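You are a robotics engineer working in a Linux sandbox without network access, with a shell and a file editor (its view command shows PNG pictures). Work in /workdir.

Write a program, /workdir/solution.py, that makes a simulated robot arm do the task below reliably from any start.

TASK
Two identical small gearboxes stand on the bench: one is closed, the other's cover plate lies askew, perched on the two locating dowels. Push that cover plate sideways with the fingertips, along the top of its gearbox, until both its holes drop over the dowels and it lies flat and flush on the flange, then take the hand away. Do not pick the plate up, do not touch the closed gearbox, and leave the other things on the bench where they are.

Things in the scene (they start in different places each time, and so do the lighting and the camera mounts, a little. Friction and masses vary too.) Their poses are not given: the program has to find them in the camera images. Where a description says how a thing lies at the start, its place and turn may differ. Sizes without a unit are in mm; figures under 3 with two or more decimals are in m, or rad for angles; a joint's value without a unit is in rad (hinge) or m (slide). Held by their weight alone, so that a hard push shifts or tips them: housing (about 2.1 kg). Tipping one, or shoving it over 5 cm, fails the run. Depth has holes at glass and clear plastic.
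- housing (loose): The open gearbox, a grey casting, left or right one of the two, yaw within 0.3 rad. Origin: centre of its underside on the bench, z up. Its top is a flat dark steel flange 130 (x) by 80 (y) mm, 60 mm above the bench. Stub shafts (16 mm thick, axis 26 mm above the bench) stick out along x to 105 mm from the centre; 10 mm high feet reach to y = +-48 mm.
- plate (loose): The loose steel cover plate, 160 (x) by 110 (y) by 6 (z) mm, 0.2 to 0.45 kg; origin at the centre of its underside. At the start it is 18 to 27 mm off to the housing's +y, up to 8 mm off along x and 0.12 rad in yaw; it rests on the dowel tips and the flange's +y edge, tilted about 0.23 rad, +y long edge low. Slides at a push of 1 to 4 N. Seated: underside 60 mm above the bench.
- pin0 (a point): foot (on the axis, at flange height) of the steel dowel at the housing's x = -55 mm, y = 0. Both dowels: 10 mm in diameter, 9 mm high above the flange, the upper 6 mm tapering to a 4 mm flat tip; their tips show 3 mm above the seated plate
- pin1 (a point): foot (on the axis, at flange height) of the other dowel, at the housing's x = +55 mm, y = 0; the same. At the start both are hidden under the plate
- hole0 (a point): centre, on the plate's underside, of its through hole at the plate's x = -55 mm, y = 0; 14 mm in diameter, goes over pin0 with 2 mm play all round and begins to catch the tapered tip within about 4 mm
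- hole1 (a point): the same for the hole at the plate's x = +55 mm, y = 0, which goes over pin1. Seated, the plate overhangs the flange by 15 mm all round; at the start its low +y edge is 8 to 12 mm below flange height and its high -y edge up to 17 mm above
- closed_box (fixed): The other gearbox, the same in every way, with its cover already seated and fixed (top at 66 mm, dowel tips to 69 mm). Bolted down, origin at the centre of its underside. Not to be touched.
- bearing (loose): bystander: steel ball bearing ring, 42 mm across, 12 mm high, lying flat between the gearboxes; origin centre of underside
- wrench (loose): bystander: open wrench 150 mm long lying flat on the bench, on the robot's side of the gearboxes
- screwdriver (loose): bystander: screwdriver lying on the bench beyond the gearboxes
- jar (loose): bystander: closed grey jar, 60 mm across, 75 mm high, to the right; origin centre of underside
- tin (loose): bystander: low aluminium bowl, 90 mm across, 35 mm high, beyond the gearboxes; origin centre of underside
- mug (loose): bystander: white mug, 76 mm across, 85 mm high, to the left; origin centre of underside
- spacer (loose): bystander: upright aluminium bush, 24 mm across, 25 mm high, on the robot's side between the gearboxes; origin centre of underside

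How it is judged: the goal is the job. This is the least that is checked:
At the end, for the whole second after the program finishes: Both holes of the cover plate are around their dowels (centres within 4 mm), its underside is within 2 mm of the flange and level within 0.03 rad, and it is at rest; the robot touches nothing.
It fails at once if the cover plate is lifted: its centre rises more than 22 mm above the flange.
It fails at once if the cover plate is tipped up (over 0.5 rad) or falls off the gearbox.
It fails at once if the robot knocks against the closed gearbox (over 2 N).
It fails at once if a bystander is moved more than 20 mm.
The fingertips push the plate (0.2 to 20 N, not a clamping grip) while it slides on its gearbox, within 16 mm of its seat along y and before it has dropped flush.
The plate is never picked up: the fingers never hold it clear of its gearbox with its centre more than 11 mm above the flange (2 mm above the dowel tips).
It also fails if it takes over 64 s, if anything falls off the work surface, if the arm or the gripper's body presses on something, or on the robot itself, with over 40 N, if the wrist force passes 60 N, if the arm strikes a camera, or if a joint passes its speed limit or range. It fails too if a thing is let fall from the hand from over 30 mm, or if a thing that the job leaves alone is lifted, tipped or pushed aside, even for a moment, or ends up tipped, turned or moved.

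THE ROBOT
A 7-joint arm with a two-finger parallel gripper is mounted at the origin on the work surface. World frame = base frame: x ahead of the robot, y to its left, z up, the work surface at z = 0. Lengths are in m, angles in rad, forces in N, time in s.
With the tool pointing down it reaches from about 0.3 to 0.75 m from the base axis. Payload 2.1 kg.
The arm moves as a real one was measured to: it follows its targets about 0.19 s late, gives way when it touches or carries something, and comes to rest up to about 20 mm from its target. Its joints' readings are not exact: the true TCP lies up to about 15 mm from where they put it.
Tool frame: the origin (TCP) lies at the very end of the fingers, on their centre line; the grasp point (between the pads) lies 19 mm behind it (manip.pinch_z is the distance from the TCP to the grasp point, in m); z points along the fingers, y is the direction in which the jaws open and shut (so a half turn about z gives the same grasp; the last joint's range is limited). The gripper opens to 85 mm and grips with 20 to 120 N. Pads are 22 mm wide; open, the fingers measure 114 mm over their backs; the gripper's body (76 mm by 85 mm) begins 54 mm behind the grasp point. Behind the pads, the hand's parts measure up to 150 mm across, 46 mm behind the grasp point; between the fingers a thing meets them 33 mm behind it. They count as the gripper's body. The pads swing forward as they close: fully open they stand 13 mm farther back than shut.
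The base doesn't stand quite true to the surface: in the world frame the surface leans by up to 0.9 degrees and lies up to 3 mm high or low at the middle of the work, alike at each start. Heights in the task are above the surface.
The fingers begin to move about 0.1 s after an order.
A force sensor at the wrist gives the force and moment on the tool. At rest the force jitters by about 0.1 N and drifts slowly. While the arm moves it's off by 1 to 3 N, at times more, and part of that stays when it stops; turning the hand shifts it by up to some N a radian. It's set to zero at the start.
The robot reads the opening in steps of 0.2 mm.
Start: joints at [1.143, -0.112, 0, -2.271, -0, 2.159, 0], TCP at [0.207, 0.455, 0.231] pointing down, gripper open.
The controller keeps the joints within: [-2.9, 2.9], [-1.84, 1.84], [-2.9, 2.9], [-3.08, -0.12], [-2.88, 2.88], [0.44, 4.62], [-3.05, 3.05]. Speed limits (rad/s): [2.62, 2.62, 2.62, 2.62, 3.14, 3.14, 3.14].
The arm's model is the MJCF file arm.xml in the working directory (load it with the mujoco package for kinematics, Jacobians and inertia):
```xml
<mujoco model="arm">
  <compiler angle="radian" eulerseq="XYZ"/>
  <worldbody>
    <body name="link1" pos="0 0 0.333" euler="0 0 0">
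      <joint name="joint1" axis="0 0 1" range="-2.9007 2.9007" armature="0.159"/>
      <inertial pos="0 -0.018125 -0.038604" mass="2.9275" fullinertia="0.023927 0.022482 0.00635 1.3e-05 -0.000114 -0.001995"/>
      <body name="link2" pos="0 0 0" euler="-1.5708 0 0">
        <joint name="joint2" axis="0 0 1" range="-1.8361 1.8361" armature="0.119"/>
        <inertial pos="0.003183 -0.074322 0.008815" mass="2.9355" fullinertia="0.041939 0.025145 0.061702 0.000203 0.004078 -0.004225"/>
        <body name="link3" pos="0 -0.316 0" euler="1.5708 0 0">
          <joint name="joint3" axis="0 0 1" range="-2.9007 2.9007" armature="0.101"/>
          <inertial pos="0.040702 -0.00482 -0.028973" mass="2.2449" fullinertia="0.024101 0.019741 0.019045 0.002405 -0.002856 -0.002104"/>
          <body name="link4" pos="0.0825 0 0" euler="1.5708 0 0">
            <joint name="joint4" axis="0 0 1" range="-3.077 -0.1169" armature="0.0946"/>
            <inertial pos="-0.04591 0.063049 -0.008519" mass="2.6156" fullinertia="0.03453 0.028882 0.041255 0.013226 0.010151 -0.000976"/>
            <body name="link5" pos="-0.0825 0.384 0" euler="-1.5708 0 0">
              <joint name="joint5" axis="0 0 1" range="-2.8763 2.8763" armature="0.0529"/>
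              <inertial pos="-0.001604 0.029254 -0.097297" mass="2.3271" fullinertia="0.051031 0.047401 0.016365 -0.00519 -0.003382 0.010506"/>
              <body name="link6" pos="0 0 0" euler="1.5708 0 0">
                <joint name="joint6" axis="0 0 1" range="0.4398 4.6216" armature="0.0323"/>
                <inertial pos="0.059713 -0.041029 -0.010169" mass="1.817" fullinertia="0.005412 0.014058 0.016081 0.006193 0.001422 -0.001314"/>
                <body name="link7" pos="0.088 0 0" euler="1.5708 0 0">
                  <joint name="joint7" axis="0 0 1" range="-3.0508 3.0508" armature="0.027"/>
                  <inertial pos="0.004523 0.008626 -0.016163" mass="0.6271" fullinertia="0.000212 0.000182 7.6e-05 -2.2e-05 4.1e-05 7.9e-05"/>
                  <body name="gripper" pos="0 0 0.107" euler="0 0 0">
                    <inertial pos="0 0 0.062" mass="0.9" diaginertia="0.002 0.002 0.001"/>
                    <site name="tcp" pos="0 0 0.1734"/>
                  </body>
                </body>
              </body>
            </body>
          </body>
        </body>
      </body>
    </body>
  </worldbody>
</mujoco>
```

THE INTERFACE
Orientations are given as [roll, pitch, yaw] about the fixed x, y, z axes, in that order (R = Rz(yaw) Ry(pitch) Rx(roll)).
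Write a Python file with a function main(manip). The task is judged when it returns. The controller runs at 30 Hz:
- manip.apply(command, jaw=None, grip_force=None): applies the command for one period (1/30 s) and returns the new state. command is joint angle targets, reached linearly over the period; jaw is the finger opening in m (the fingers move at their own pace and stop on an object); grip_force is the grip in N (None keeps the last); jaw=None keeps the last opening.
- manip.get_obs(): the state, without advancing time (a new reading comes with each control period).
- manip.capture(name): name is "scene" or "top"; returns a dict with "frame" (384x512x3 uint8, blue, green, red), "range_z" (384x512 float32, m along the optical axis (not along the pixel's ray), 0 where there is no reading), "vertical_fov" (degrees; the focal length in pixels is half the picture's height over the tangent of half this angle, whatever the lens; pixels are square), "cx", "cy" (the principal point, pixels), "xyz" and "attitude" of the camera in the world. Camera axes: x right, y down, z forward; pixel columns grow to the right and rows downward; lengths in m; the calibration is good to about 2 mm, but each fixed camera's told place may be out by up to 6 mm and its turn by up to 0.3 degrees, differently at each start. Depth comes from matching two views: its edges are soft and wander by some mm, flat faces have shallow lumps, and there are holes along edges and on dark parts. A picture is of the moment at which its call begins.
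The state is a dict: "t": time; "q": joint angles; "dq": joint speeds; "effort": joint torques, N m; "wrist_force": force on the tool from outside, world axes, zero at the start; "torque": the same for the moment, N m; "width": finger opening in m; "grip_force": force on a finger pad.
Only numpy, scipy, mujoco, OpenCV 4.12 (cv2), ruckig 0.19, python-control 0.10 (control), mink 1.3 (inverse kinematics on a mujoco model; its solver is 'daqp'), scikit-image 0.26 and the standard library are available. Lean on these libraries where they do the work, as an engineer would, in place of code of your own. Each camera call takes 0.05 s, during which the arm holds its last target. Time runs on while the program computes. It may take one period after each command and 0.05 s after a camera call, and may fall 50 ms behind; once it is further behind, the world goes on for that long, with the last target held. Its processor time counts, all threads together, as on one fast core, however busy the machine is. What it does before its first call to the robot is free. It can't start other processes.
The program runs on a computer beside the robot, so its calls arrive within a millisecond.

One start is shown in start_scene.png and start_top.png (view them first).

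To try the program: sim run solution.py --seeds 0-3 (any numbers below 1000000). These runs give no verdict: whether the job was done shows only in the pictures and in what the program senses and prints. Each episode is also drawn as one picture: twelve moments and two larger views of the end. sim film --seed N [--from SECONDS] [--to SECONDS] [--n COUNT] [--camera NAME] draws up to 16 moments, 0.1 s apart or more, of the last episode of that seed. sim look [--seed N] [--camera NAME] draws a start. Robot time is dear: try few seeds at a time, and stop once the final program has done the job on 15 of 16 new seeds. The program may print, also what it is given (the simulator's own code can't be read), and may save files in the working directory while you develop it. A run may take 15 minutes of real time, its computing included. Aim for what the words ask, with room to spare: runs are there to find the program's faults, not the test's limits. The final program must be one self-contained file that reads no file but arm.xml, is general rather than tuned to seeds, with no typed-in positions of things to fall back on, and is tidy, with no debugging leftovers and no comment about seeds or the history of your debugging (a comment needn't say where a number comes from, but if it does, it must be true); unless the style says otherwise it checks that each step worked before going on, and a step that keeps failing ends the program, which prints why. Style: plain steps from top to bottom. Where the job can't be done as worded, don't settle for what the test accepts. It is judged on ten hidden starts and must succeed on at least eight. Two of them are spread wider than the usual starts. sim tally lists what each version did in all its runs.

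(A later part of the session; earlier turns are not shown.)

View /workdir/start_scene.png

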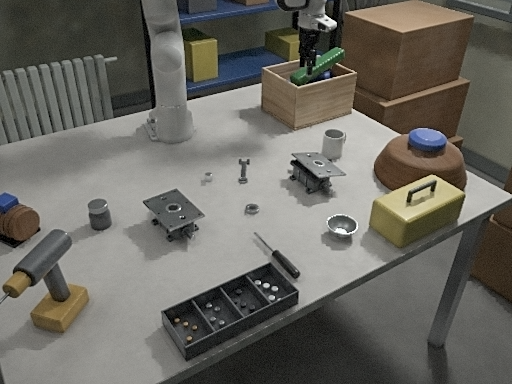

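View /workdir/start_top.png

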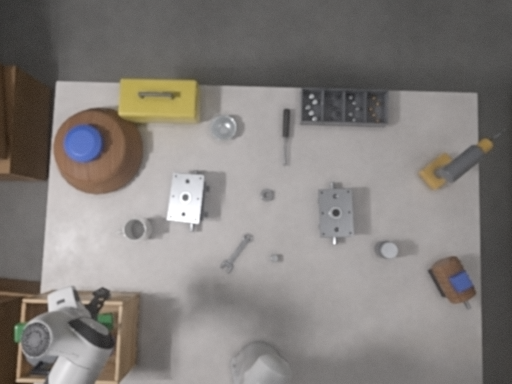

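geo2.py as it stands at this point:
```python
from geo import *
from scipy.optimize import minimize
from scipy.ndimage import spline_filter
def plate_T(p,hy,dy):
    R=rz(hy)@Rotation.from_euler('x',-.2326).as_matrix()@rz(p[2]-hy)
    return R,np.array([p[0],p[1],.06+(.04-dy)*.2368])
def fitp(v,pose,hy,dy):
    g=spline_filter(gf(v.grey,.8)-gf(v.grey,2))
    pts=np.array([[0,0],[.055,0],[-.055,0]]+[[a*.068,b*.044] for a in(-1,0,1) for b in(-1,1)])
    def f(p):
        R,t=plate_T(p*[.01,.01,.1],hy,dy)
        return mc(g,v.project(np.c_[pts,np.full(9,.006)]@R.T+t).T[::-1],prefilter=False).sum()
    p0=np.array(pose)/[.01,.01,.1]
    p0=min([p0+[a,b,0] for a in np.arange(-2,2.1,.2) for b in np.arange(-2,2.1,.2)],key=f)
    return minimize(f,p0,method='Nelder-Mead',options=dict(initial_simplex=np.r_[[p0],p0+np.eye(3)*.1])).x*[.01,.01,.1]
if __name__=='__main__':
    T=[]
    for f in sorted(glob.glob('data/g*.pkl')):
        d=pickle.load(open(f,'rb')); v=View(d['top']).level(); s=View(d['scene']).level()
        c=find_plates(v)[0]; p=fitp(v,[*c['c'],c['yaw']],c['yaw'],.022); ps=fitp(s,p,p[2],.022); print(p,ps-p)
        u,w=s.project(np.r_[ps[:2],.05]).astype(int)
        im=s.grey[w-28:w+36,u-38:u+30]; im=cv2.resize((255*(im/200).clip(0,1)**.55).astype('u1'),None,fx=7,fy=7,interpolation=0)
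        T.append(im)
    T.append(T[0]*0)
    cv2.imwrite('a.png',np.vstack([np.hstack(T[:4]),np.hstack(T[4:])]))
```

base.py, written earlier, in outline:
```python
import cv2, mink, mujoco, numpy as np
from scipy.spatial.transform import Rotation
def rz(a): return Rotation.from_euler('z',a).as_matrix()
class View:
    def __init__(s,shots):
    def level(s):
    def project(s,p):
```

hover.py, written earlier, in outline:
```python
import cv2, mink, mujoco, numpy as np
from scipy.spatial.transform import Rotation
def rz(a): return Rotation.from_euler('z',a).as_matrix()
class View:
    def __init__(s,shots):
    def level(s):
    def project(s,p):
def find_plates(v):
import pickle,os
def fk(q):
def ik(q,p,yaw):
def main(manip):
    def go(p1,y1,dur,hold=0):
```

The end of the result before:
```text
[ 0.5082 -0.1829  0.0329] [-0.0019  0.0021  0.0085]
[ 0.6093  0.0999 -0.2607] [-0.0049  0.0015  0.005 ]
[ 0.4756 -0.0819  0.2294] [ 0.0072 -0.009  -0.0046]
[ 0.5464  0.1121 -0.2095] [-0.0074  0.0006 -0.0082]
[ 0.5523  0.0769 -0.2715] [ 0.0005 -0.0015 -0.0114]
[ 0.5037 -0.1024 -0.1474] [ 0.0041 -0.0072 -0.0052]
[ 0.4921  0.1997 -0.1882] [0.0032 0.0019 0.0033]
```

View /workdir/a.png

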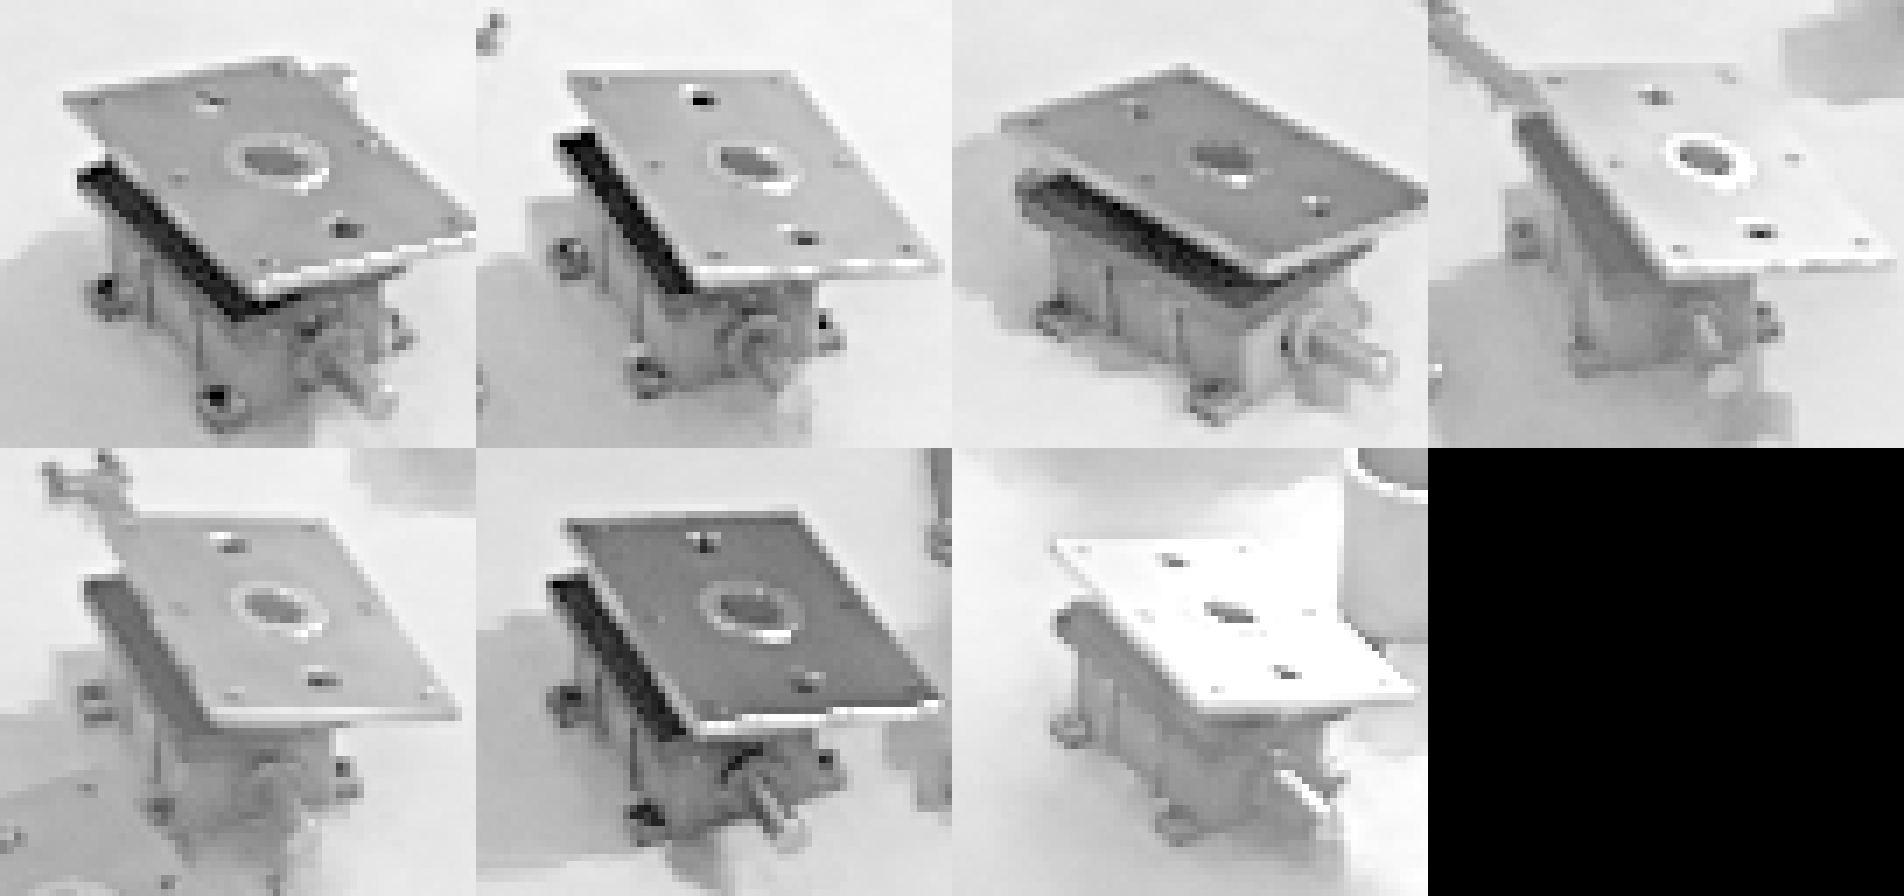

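```bash
cd /workdir; cat > geo3.py <<'E'
from geo2 import *
rows=[]
for f in sorted(glob.glob('data/g*.pkl')):
    d=pickle.load(open(f,'rb')); v=View(d['top']).level()
    col=np.mean([x['frame'] for x in d['top']],0); chroma=np.log(col[...,0]/col[...,2])
    o,c=find_plates(v)[:2]; p=fitp(v,[*o['c'],o['yaw']],o['yaw'],.022); p[:2]-=rz(p[2])[:2,1]*.022
    pc=blobfit(v,[*c['c'],c['yaw']]); r=[]
    for q in(pc,p):
        for im,lo,hi in((None,40,220),(chroma,-.12,.1),(np.nan_to_num(v.P[...,2]),-.005,.07)):
            a=rect(v,q,.03,ext=(.125,.06),res=.0008,img=im); a=cv2.cvtColor(((a-lo)/(hi-lo)*255).clip(0,255).astype('u1'),8)
            for x in(-.105,.105): 
                u=int(round((x+.125)/.0008)); a[45:58,u]=a[93:106,u]=(0,0,255)
            r.append(a)
    rows.append(np.hstack(r))
cv2.imwrite('a.png',np.vstack(rows))
E
python3 geo3.py
```

View /workdir/a.png

```text
/workdir/geo3.py:5: RuntimeWarning: divide by zero encountered in log
  col=np.mean([x['frame'] for x in d['top']],0); chroma=np.log(col[...,0]/col[...,2])
```

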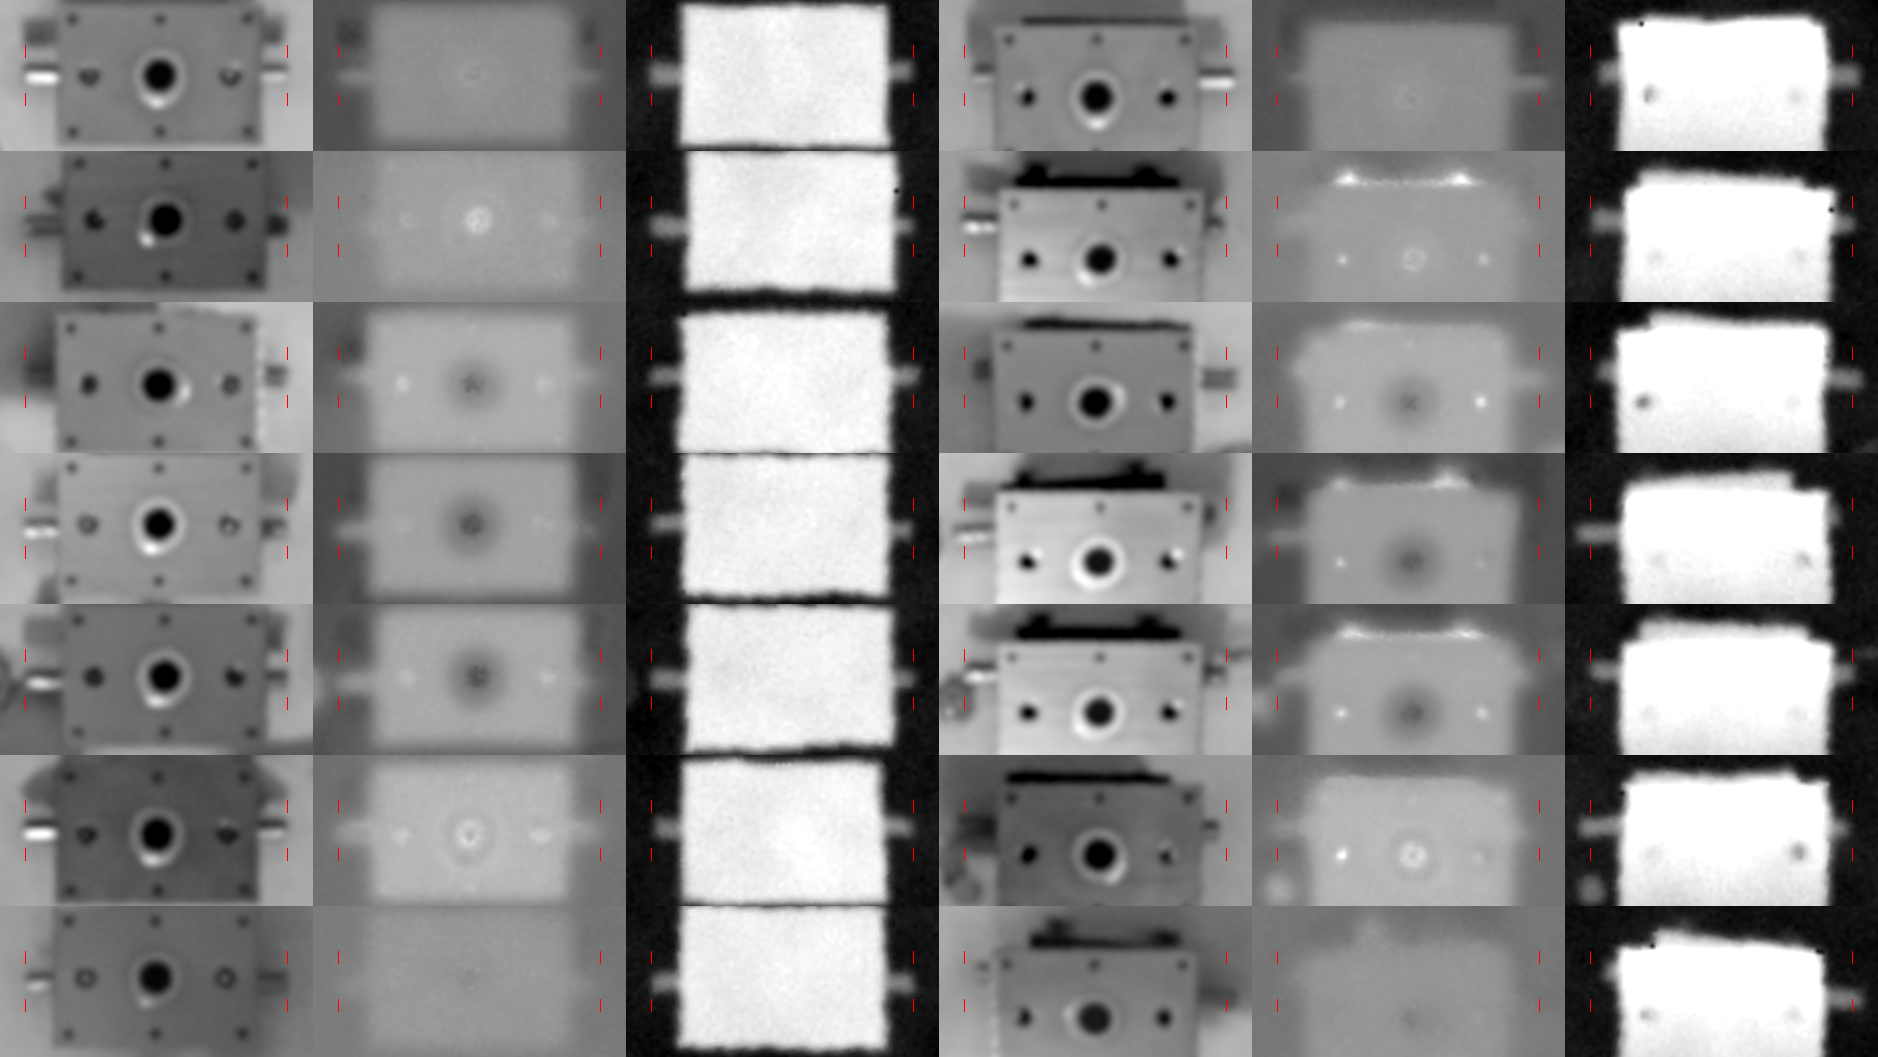

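```bash
cd /workdir; cat > vis.py <<'E'
from base import *
from scipy.ndimage import gaussian_filter
import itertools
PLATE=np.array([.08,.055,.006]); FL=np.array([.065,.04,.06]); SLOPE=.009/.038; FT=.008
UP=4
class Pic:
    def __init__(s,v,centre,grey=None,img=None):
        s.v=v; s.o=np.round(v.project(np.r_[centre[:2],.05])).astype(int)-52
        g=cv2.getRectSubPix(v.grey if grey is None else grey,(105,105),tuple(map(float,s.o+52)))
        up=lambda a:cv2.resize(a,None,fx=UP,fy=UP,interpolation=cv2.INTER_CUBIC)
        s.smooth=cv2.GaussianBlur(up(g),(0,0),.5*UP); s.spots=cv2.GaussianBlur(up(g),(0,0),.8*UP)-cv2.GaussianBlur(up(g),(0,0),2*UP)
    def at(s,im,uv):
        return cv2.remap(im,((uv-s.o+.5)*UP-.5).astype('f4'),None,cv2.INTER_LINEAR,borderMode=cv2.BORDER_REPLICATE)
def place(pts,poses):
    c,s=np.cos(poses[:,2:3]),np.sin(poses[:,2:3]); x,y,z=pts[...,0],pts[...,1],pts[...,2]
    return np.stack([c*x-s*y+poses[:,0:1],s*x+c*y+poses[:,1:2],z+0*c],-1)
def perched(pts,offs,H):
    p=place(pts,offs); t=np.arctan(SLOPE); y=p[...,1]-offs[:,1:2]; z=p[...,2].copy()
    p[...,1]=offs[:,1:2]+y*np.cos(t)+z*np.sin(t); p[...,2]=FL[2]+(FL[1]-offs[:,1:2])*SLOPE-y*np.sin(t)+z*np.cos(t)
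    return p@rz(H[2]).T+[H[0],H[1],0]
def search(score,x,span,rounds=4,n=7):
    x=np.array(x,float); span=np.array(span,float)
    for _ in range(rounds):
        c=x+np.array(list(itertools.product(*[np.linspace(-s,s,n) if s else [0] for s in span]))); x=c[np.argmax(score(c))]; span=span*2.2/(n-1)
    return x
def line(a,b,step=.002):
    n=max(2,int(np.linalg.norm(np.subtract(a,b))/step)); return np.linspace(a,b,2*n+1)[1::2]
def step(pic,world,inside):
    """brightness rise across a projected edge, outward"""
    uv=pic.v.project(world); t=uv[0,-1]-uv[0,0]; n=np.array([-t[1],t[0]])/np.hypot(*t)
    n*=.6*np.sign(n@(uv[0,0]-pic.v.project(inside)))
    return pic.at(pic.smooth,uv+n)-pic.at(pic.smooth,uv-n)
BOLTS=np.array([[a*.068,b*.044,.006] for a in(-1,0,1) for b in(-1,1)])
ang=np.linspace(0,2*np.pi,20,endpoint=False); RING=np.c_[np.cos(ang),np.sin(ang),0*ang]; TOPC=np.array([0,0,.006])
def plate_cues(pic,to_world):
    pr=lambda p:pic.v.project(to_world(p))
    out={}
    out['bolts']=-pic.at(pic.spots,pr(BOLTS)).sum(1)
    out['bore']=np.sqrt(np.maximum(pic.at(pic.smooth,pr(TOPC+RING*.0155))-pic.at(pic.smooth,pr(TOPC+RING*.0105)),0)*30).mean(1)*3
    c=to_world(TOPC[None])[0,0]
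    for nm,a,b in(('-x',[-.08,-.05,.006],[-.08,.05,.006]),('+y',[-.075,.055,.006],[.075,.055,.006]),('+x',[.08,-.05,0],[.08,.05,0]),('-y',[-.075,-.055,0],[.075,-.055,0])):
        out[nm]=abs(step(pic,to_world(line(a,b,.004)),c)).mean(1)*2
    return out
E
cat > t1.py <<'E'
from vis import *
import pickle,glob
np.set_printoptions(precision=2,suppress=True,linewidth=170)
for f in sorted(glob.glob('data/g*.pkl')):
    d=pickle.load(open(f,'rb')); v=View(d['top']).level(); s=View(d['scene']).level()
    o=find_plates(v)[0]; H=np.r_[o['c']-rz(o['yaw'])[:2,1]*.02,o['yaw']]
    T=Pic(v,H); S=Pic(s,H)
    def sc(pic,keys): return lambda c:(lambda q:sum(q[k] for k in keys))(plate_cues(pic,lambda p:perched(p,c,H)))
    p=search(sc(T,['bolts','bore']),[0,.022,0],[.01,.01,.12],4,11)
    print(f,p*1e3,'top bolts',(search(sc(T,['bolts']),p,[.003,.003,.03])-p)*1e3,'bore',(search(sc(T,['bore']),p,[.003,.003,0])-p)*1e3)
    def sh(keys,x,span): return search(lambda c:(lambda q:sum(q[k] for k in keys))(plate_cues(S,lambda P:perched(P,p+c*[0,0,1],H)+np.c_[c[:,:2],0*c[:,0]][:,None]@rz(H[2]).T)),x,span,4,11)
    a=sh(['bolts','bore','-x','+y','+x','-y'],[0,0,0],[.02,.02,0]);a=sh(['bolts','bore','-x','+y','+x','-y'],a,[.003,.003,.03])
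    print('  scene all',a*1e3,*[f"{'/'.join(k)} {(sh(k,a,[.004,.004,.03*(k!=['bore'])])-a*[1,1,0])*1e3}" for k in(['bolts'],['bore'],['-x','+y'],['+x','-y'])])
E
python3 t1.py
cat > ident.py <<'E'
from hover import *
from scipy.optimize import least_squares
np.set_printoptions(precision=3,suppress=True,linewidth=170)
import matplotlib; matplotlib.use('Agg'); import matplotlib.pyplot as plt
D=mujoco.MjData(M); fig,ax=plt.subplots(7,2,figsize=(18,16))
Kq=np.array([40,30,50,25,35,25,10.]);Kx=np.array([400,400,400,15,15,15.]);Dq=np.array([4,6,5,5,3,2,1.]);Dx=np.array([37,37,37,2,2,2.])
d=pickle.load(open('data/g5.pkl','rb')); A=[];B=[];E=[];V=[]
for q,o in d['log']:
    D.qpos[:]=o['q']; mujoco.mj_forward(M,D); J=np.zeros((6,7)); mujoco.mj_jacBody(M,D,J[:3],J[3:],M.body('gripper').id)
    A.append(o['effort']-D.qfrc_bias); B.append((np.diag(Kq)+J.T@np.diag(Kx)@J)@(q-o['q'])-(np.diag(Dq)+J.T@np.diag(Dx)@J)@o['dq']); E.append(q-o['q']);V.append(o['dq'])
A,B,E,V=map(np.array,(A,B,E,V))
for j in range(7): ax[j,0].plot(A[:,j]); ax[j,0].plot(B[:,j]); ax[j,1].plot(E[130:,j]); ax[j,1].plot(V[130:,j]); ax[j,1].grid()
plt.tight_layout();plt.savefig('b.png',dpi=80)
E
python3 ident.py
```

View /workdir/b.png

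```text
data/g0.pkl [-0.38 23.37  5.79] top bolts [0.05 0.1  1.48] bore [0.05 0.1  0.  ]
  scene all [-1.39  2.68  4.91] bolts [-1.   -0.2  16.07] bore [1.57 0.91 4.91] -x/+y [ 2.27  0.47 12.19] +x/-y [ -1.24  -0.24 -12.61]
data/g1.pkl [  1.52  26.62 -20.53] top bolts [0. 0. 0.] bore [-0.18 -0.05  0.  ]
  scene all [-7.48  0.4  -0.84] bolts [-0.81  0.06 15.04] bore [-0.19  0.82 -0.84] -x/+y [1.56 0.28 1.74] +x/-y [ -0.86  -0.23 -22.77]
data/g2.pkl [ 1.83 24.87  0.51] top bolts [0.05 0.13 0.49] bore [ 0.  -0.5  0. ]
  scene all [  2.7  -10.73  -1.51] bolts [0.52 0.88 0.36] bore [ 0.    0.39 -1.51] -x/+y [ 1.42 -0.19 10.84] +x/-y [-1.64 -0.51  9.31]
data/g3.pkl [  0.56  26.6  -36.02] top bolts [0. 0. 0.] bore [-0.17  0.05  0.  ]
  scene all [-12.51   1.38  -0.87] bolts [ 2.11 -0.92 -4.85] bore [ 1.33 -0.21 -0.87] -x/+y [-3.86 -3.57 37.5 ] +x/-y [-1.07 -0.48 30.12]
data/g4.pkl [ 2.24 28.15 13.44] top bolts [ 0.13  0.   -0.85] bore [-0.33  0.32  0.  ]
  scene all [-2.5  -0.55  0.16] bolts [-0.3   0.24 -4.6 ] bore [-0.8   0.35  0.16] -x/+y [2.66 0.17 3.22] +x/-y [-3.7  -0.03 -0.77]
data/g5.pkl [  0.69  24.15 -11.61] top bolts [-0.22  0.    0.  ] bore [0.45 0.25 0.  ]
  scene all [ 2.17 -6.46 11.97] bolts [ 0.32 -0.61 21.24] bore [ 1.01  0.78 11.97] -x/+y [ 1.7   0.13 21.97] +x/-y [-4.17 -0.05 17.2 ]
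data/g6.pkl [ -0.53  25.7  -57.4 ] top bolts [ 0.09 -0.1  -1.48] bore [-0.28 -0.13  0.  ]
  scene all [1.45 3.31 3.94] bolts [-0.37 -0.18 -3.87] bore [-1.52  0.74  3.94] -x/+y [4.18 0.31 9.73] +x/-y [-5.12  3.7  -1.13]
```

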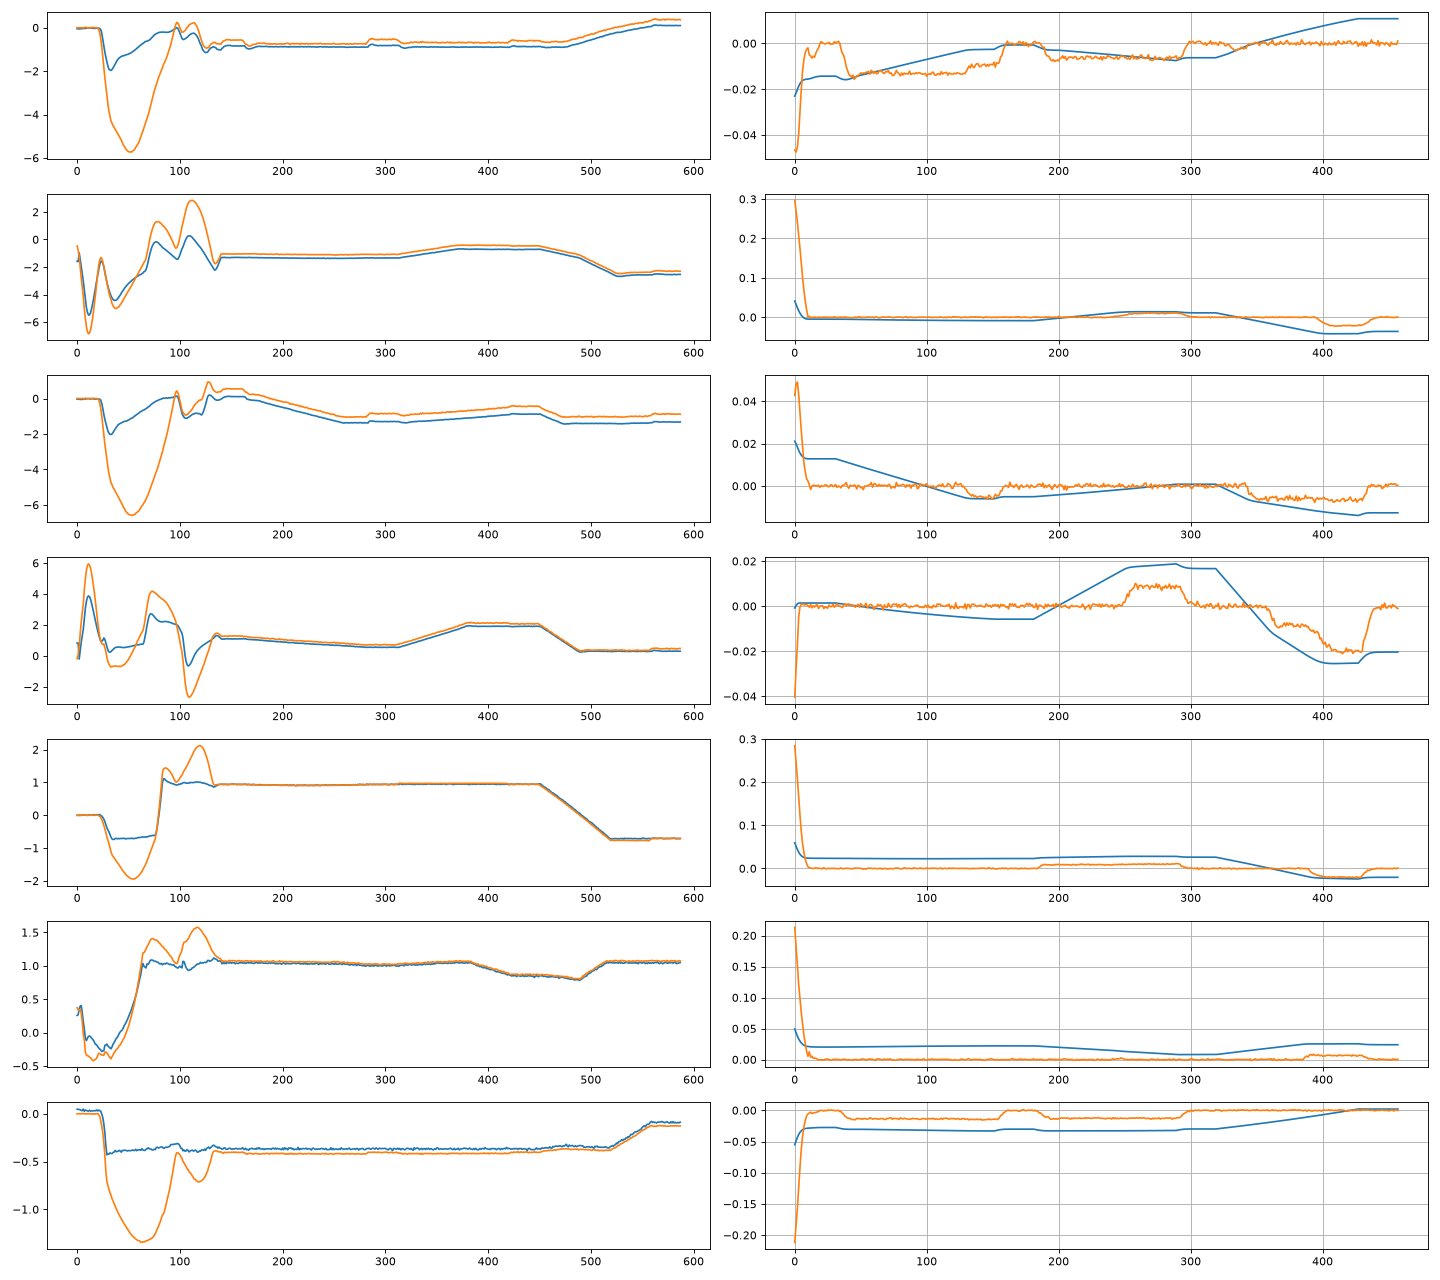

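```bash
cd /workdir; cat > t2.py <<'E'
from vis import *
import pickle,glob,sys
np.set_printoptions(precision=1,suppress=True,linewidth=170)
def hidden(pic,pts,corners,margin=1.):
    hull=cv2.convexHull(pic.v.project(corners).astype('f4'))
    return np.array([cv2.pointPolygonTest(hull,tuple(map(float,u)),True)>-margin for u in pic.v.project(pts)])
BOX=np.array(list(itertools.product((-.08,.08),(-.055,.055),(0,.006))))
def cues(T,S,Hh,H0,corners,shift):
    out={}
    def edge(pic,a,b,inside,sh=0,margin=1.):
        p=line(a,b,.0015); p=p[~hidden(pic,place(p,H0[None])[0]+sh,corners+sh,margin)]
        if len(p)<2: return np.zeros((len(Hh),1))
        return step(pic,place(p,Hh)+sh,place(np.array([inside]),Hh[:1])[0,0]+sh)
    c=[0,0,.06]; sq=lambda e:np.sqrt(np.maximum(e,0)).sum(1)
    out['t-y']=sq(edge(T,[-.063,-.04,.06],[.063,-.04,.06],c,margin=-1))*.3
    for s in(-1,1):
        out['tf%+d'%s]=sq(edge(T,[s*.065,-.039,.06],[s*.065,-.025,.06],c,margin=.3))
        out['ts%+d'%s]=sq(abs(edge(T,[s*.105,-.007,.029],[s*.105,.007,.029],[0,0,.029])))
        out['sf%+d'%s]=sq(edge(S,[s*.065,-.038,.06],[s*.065,.038,.06],c,shift))
    out['s-y']=sq(edge(S,[-.063,-.04,.06],[.063,-.04,.06],c,shift))*.3
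    out['sv']=sq(edge(S,[-.065,-.04,.06],[-.065,-.04,.053],c,shift))
    # depth
    g=np.array([[s*x,y,.03] for s in(-1,1) for x in np.arange(.08,.12,.002) for y in np.arange(-.016,.0161,.002)])
    g=g[~hidden(T,place(g,H0[None])[0],corners,2.2)]
    w=np.where((abs(g[:,0])<.105)&(abs(g[:,1])<.0085),1,0)
    out['d']=((T.at(T.h,T.v.project(place(g,Hh)))-.015)*w).sum(1)*50
    return out
ims=[]
for f in sorted(glob.glob('data/g*.pkl')):
    d=pickle.load(open(f,'rb')); v=View(d['top']).level(); s=View(d['scene']).level()
    o=find_plates(v)[0]; H=np.r_[o['c']-rz(o['yaw'])[:2,1]*.02,o['yaw']]
    T=Pic(v,H); S=Pic(s,H); T.h=cv2.resize(cv2.getRectSubPix(np.nan_to_num(v.P[...,2]).clip(0,.03).astype('f4'),(105,105),tuple(map(float,T.o+52))),None,fx=4,fy=4)
    p=np.array([0,.024,0])
    for it in range(3):
        sc=lambda q:q['bolts']+q['bore']
        p=search(lambda c:sc(plate_cues(T,lambda P:perched(P,c,H))),p,[.01,.01,.12],4,11)
        a=search(lambda c:sc(plate_cues(S,lambda P:perched(P,p[None],H)+c[:,None])),[0,0,0],[.02,.02,0],3,21)
        cor=perched(BOX,p[None],H)[0]
        pw=place(np.array([[p[0],p[1],0]]),H[None])[0,0]; pyaw=H[2]+p[2]
        toH=lambda c:np.c_[pw[:2]-place(c[:,None]*[1,1,0],np.c_[0*c[:,:2],pyaw-c[:,2]])[:,0,:2],pyaw-c[:,2]]
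        tot=lambda keys:(lambda c:(lambda q:sum(q[k] for k in keys or q))(cues(T,S,toH(c),H,cor,a)))
        p=search(tot(None),p,[.012,.008,.15] if it==0 else [.003,.003,.03],3,13); H=toH(p[None])[0]
    print(f,p*1e3,'x:',*[f"{k} {(search(tot([k]),p,[.005,0,0],2,21)-p)[0]*1e3:5.1f}({tot([k])(p[None])[0]:3.0f})" for k in('tf-1','tf+1','ts-1','ts+1','sf-1','sf+1','sv','d')])
    print('      y,yaw',*[f"{k} {(search(tot([k]),p,[0,.004,.05],3,11)-p)[1:]*1e3}" for k in('t-y','s-y','d')])
    r=[]
    for pic,sh in((T,0),(S,a)):
        im=cv2.cvtColor(cv2.resize((255*(pic.smooth[60:-60,60:-60]/220).clip(0,1)**.6).astype('u1'),None,fx=1.6,fy=1.6),8)
        for P in(place(np.array([[-.065,0,.06],[-.065,-.04,.06],[.065,-.04,.06],[.065,0,.06]]),H[None])[0],*[place(np.array([[k*.09,-.008,.028],[k*.105,-.008,.028],[k*.105,.008,.028],[k*.09,.008,.028]]),H[None])[0] for k in(-1,1)]):
            cv2.polylines(im,[((((pic.v.project(P+sh)-pic.o+.5)*4-60)*1.6-.5)*16).astype('i4')],False,(0,0,255),1,cv2.LINE_AA,4)
        r.append(im)
    ims.append(np.hstack(r))
if len(ims)%2: ims.append(ims[0]*0)
cv2.imwrite('a.png',np.vstack([np.hstack(ims[i:i+2]) for i in range(0,len(ims),2)][:4]))
E
python3 t2.py
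cat > lsim.py <<'E'
from hover import *
import collections
np.set_printoptions(precision=2,suppress=True,linewidth=170)
Kq=np.array([40,30,50,25,35,25,10.]);Kx=np.array([400,400,400,15,15,15.]);Dq=np.array([4,6,5,5,3,2,1.]);Dx=np.array([37,37,37,2,2,2.])
class Sim:
    def __init__(s,q,delay=.06,fr=1):
        s.m=mujoco.MjModel.from_xml_path('arm.xml'); s.m.opt.gravity[:]=0; s.m.opt.timestep=1/900; s.m.dof_frictionloss[:]=fr*np.array([.7,.9,.8,.8,.85,.6,.38]); s.m.opt.noslip_iterations=5
        s.d=mujoco.MjData(s.m); s.d.qpos[:]=q; s.c=q.copy(); s.buf=collections.deque([q.copy()]*int(delay*900+1)); s.F=np.zeros(3); mujoco.mj_forward(s.m,s.d)
    def apply(s,c):
        J=np.zeros((6,7))
        for i in range(30):
            s.buf.append(s.c+(c-s.c)*(i+1)/30); t=s.buf.popleft(); mujoco.mj_jacBody(s.m,s.d,J[:3],J[3:],8)
            s.d.qfrc_applied[:]=(np.diag(Kq)+J.T*Kx@J)@(t-s.d.qpos)-(np.diag(Dq)+J.T*Dx@J)@s.d.qvel+J[:3].T@s.F; mujoco.mj_step(s.m,s.d)
        s.c=c.copy(); return s.d.qpos.copy()
d=pickle.load(open('data/g5.pkl','rb')); L=d['log'][:140]
for dl in(.02,.04,.06,.08):
    s=Sim(L[0][1]['q'],dl); print(dl,np.std([s.apply(q)-o['q'] for q,o in L],0)*1e3)
q0=d['log'][160][0]; p0,R=fk(q0); yaw=np.arctan2(R[1,0],R[0,0])
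vel=[(0,0,0)]*15+[(0,0,-.04)]*20+[(0,0,0)]*20+[(0,-.005,0)]*40+[(.005,-.005,0.001)]*40+[(-.002,-.005,.001)]*30+[(0,0,0)]*30
for hold in(1,3):
 for kp,ki in((0,0),(0,3),(1,4),(1,8),(2,8),(2,14),(3,12),(4,15)):
    s=Sim(q0,.05); I=np.zeros(7); q=q0.copy(); qr=q0.copy(); qm=q0.copy(); p=p0.copy(); E=[];Y=[]
    for i,v in enumerate(vel):
        p=p+np.array(v)/30; qr=ik(qr,p,yaw); qm+=(qr-qm)/30/.19; e=qm-q; I+=ki*e/30
        if i%hold==0: c=qr+kp*e+I
        s.F[1]=3*(i>85); q=s.apply(c); E.append(fk(q)[0]-fk(qm)[0]); Y.append((q-qm)[6])
    E=np.array(E)*1e3; print(hold,kp,ki,'rms',E[55:].std(0),'max',abs(E[55:]).max(0),'all',abs(E).max(0),'q7',np.abs(Y).max()*1e3)
E
python3 lsim.py
```

View /workdir/a.png

```text
data/g0.pkl [-8.8 22.9 -7.1] x: tf-1   2.2( 11) tf+1   3.1(  8) ts-1   4.4( 27) ts+1   3.7( 28) sf-1  -1.3( 90) sf+1   0.0(117) sv  -4.7( 29) d   3.3( 47)
      y,yaw t-y [1.2 6.1] s-y [ -1.6 -38.8] d [-0.5  0. ]
data/g1.pkl [ 0.2 23.4 -6. ] x: tf-1   0.5( 27) tf+1   2.9( 19) ts-1  -0.1( 33) ts+1   1.6( 36) sf-1  -2.6( 86) sf+1   1.9( 38) sv  -4.5( 32) d  -0.7( 44)
      y,yaw t-y [-0.2  8.8] s-y [ -0.9 -22.2] d [ 2.1 -3.9]
data/g2.pkl [ -7.5  24.1 -24.4] x: tf-1  -0.4( 20) tf+1  -0.8( 15) ts-1   0.4( 35) ts+1  -0.3( 40) sf-1  -1.2( 82) sf+1   0.4(103) sv   0.2( 28) d   0.4( 45)
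      y,yaw t-y [ 0.8 -1. ] s-y [ -0.6 -17.3] d [ 0.3 -7.8]
data/g3.pkl [ 6.8 25.9 79.6] x: tf-1  -1.3( 15) tf+1   1.6( 45) ts-1  -1.8( 24) ts+1   0.0( 42) sf-1  -2.1( 43) sf+1   0.2( 33) sv  -5.5( 30) d   1.7( 49)
      y,yaw t-y [ -1.2 -26.3] s-y [  0.9 -13.4] d [0.1 6.8]
data/g4.pkl [ -1.   26.6 -12. ] x: tf-1   0.4( 38) tf+1   2.8( 29) ts-1   0.4( 39) ts+1   1.1( 38) sf-1  -1.9( 91) sf+1  -0.2( 33) sv  -5.4( 30) d   2.2( 45)
      y,yaw t-y [-2.  8.] s-y [  1.5 -16.3] d [1.2 3.4]
data/g5.pkl [  7.4  23.4 -23.6] x: tf-1   0.3( 22) tf+1   2.5( 14) ts-1   0.8( 34) ts+1  -0.2( 37) sf-1  -1.3( 86) sf+1   2.4( 29) sv  -3.6( 35) d   1.0( 59)
      y,yaw t-y [0.5 7.5] s-y [ -0.1 -30. ] d [0.4 9.5]
data/g6.pkl [  -7.7   21.8 -128.4] x: tf-1   0.8( 44) tf+1  -5.5(  0) ts-1   1.4( 25) ts+1   1.6( 29) sf-1  -0.5(115) sf+1  -0.8( 46) sv  -5.5( 22) d   5.5( 34)
      y,yaw t-y [-1.4 63.4] s-y [ 5.1 19.3] d [-1.8  9.3]
0.02 [ 5.19 13.97  9.71 11.35  8.64 10.75 17.82]
0.04 [ 3.26  9.98  5.72  8.05  5.42  7.56 11.94]
0.06 [1.42 6.26 1.86 4.91 2.52 4.43 6.11]
0.08 [1.03 3.72 2.59 2.61 2.34 1.7  1.26]
1 0 0 rms [1.29 3.14 0.57] max [6.45 7.94 3.46] all [6.45 7.94 7.32] q7 33.969591061129066
1 0 3 rms [1.43 1.64 1.1 ] max [2.49 4.5  4.37] all [2.49 4.5  7.52] q7 18.573589925742205
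1 1 4 rms [0.54 1.08 0.47] max [1.2  3.76 1.15] all [1.5  3.76 4.31] q7 12.632989164901742
1 1 8 rms [0.74 0.91 0.66] max [1.48 2.2  1.7 ] all [2.03 2.2  7.04] q7 11.701227797485503
1 2 8 rms [0.85 0.89 0.69] max [2.25 2.   2.09] all [2.88 2.59 6.37] q7 9.975605145856825
1 2 14 rms [415.45 316.4  273.33] max [1447.49  853.11 1030.03] all [1447.49  853.11 1030.03] q7 3810.8188882482805
1 3 12 rms [422.43 356.87 330.84] max [1433.57  931.33 1147.83] all [1433.57  931.33 1147.83] q7 4844.112333424634
1 4 15 rms [375.23 372.02 280.91] max [1476.92  993.53 1085.44] all [1476.92  993.53 1085.44] q7 5479.19806969669
3 0 0 rms [1.35 3.13 0.6 ] max [6.64 8.09 3.54] all [6.64 8.09 8.57] q7 34.566340187740074
3 0 3 rms [1.78 2.11 1.28] max [4.08 4.12 6.29] all [4.08 4.12 9.4 ] q7 21.557465348502227
3 1 4 rms [0.87 1.13 0.66] max [1.79 3.26 2.3 ] all [1.85 3.26 5.97] q7 14.552365979091153
3 1 8 rms [2.88 1.92 1.74] max [8.2  3.8  4.42] all [ 8.2   3.8  10.06] q7 13.822053449945804
3 2 8 rms [360.92 243.25 261.79] max [1188.77  779.83 1017.69] all [1188.77  779.83 1017.69] q7 3267.3581726461834
3 2 14 rms [412.83 335.75 312.46] max [1451.62  994.28 1098.94] all [1451.62  994.28 1098.94] q7 3838.3888312810245
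3 3 12 rms [388.94 296.2  334.6 ] max [1517.76  775.98 1187.75] all [1517.76  775.98 1187.75] q7 4421.1289483785795
3 4 15 rms [378.61 362.21 325.77] max [1392.18  919.52 1171.04] all [1392.18  919.52 1171.04] q7 5539.311379706798
```

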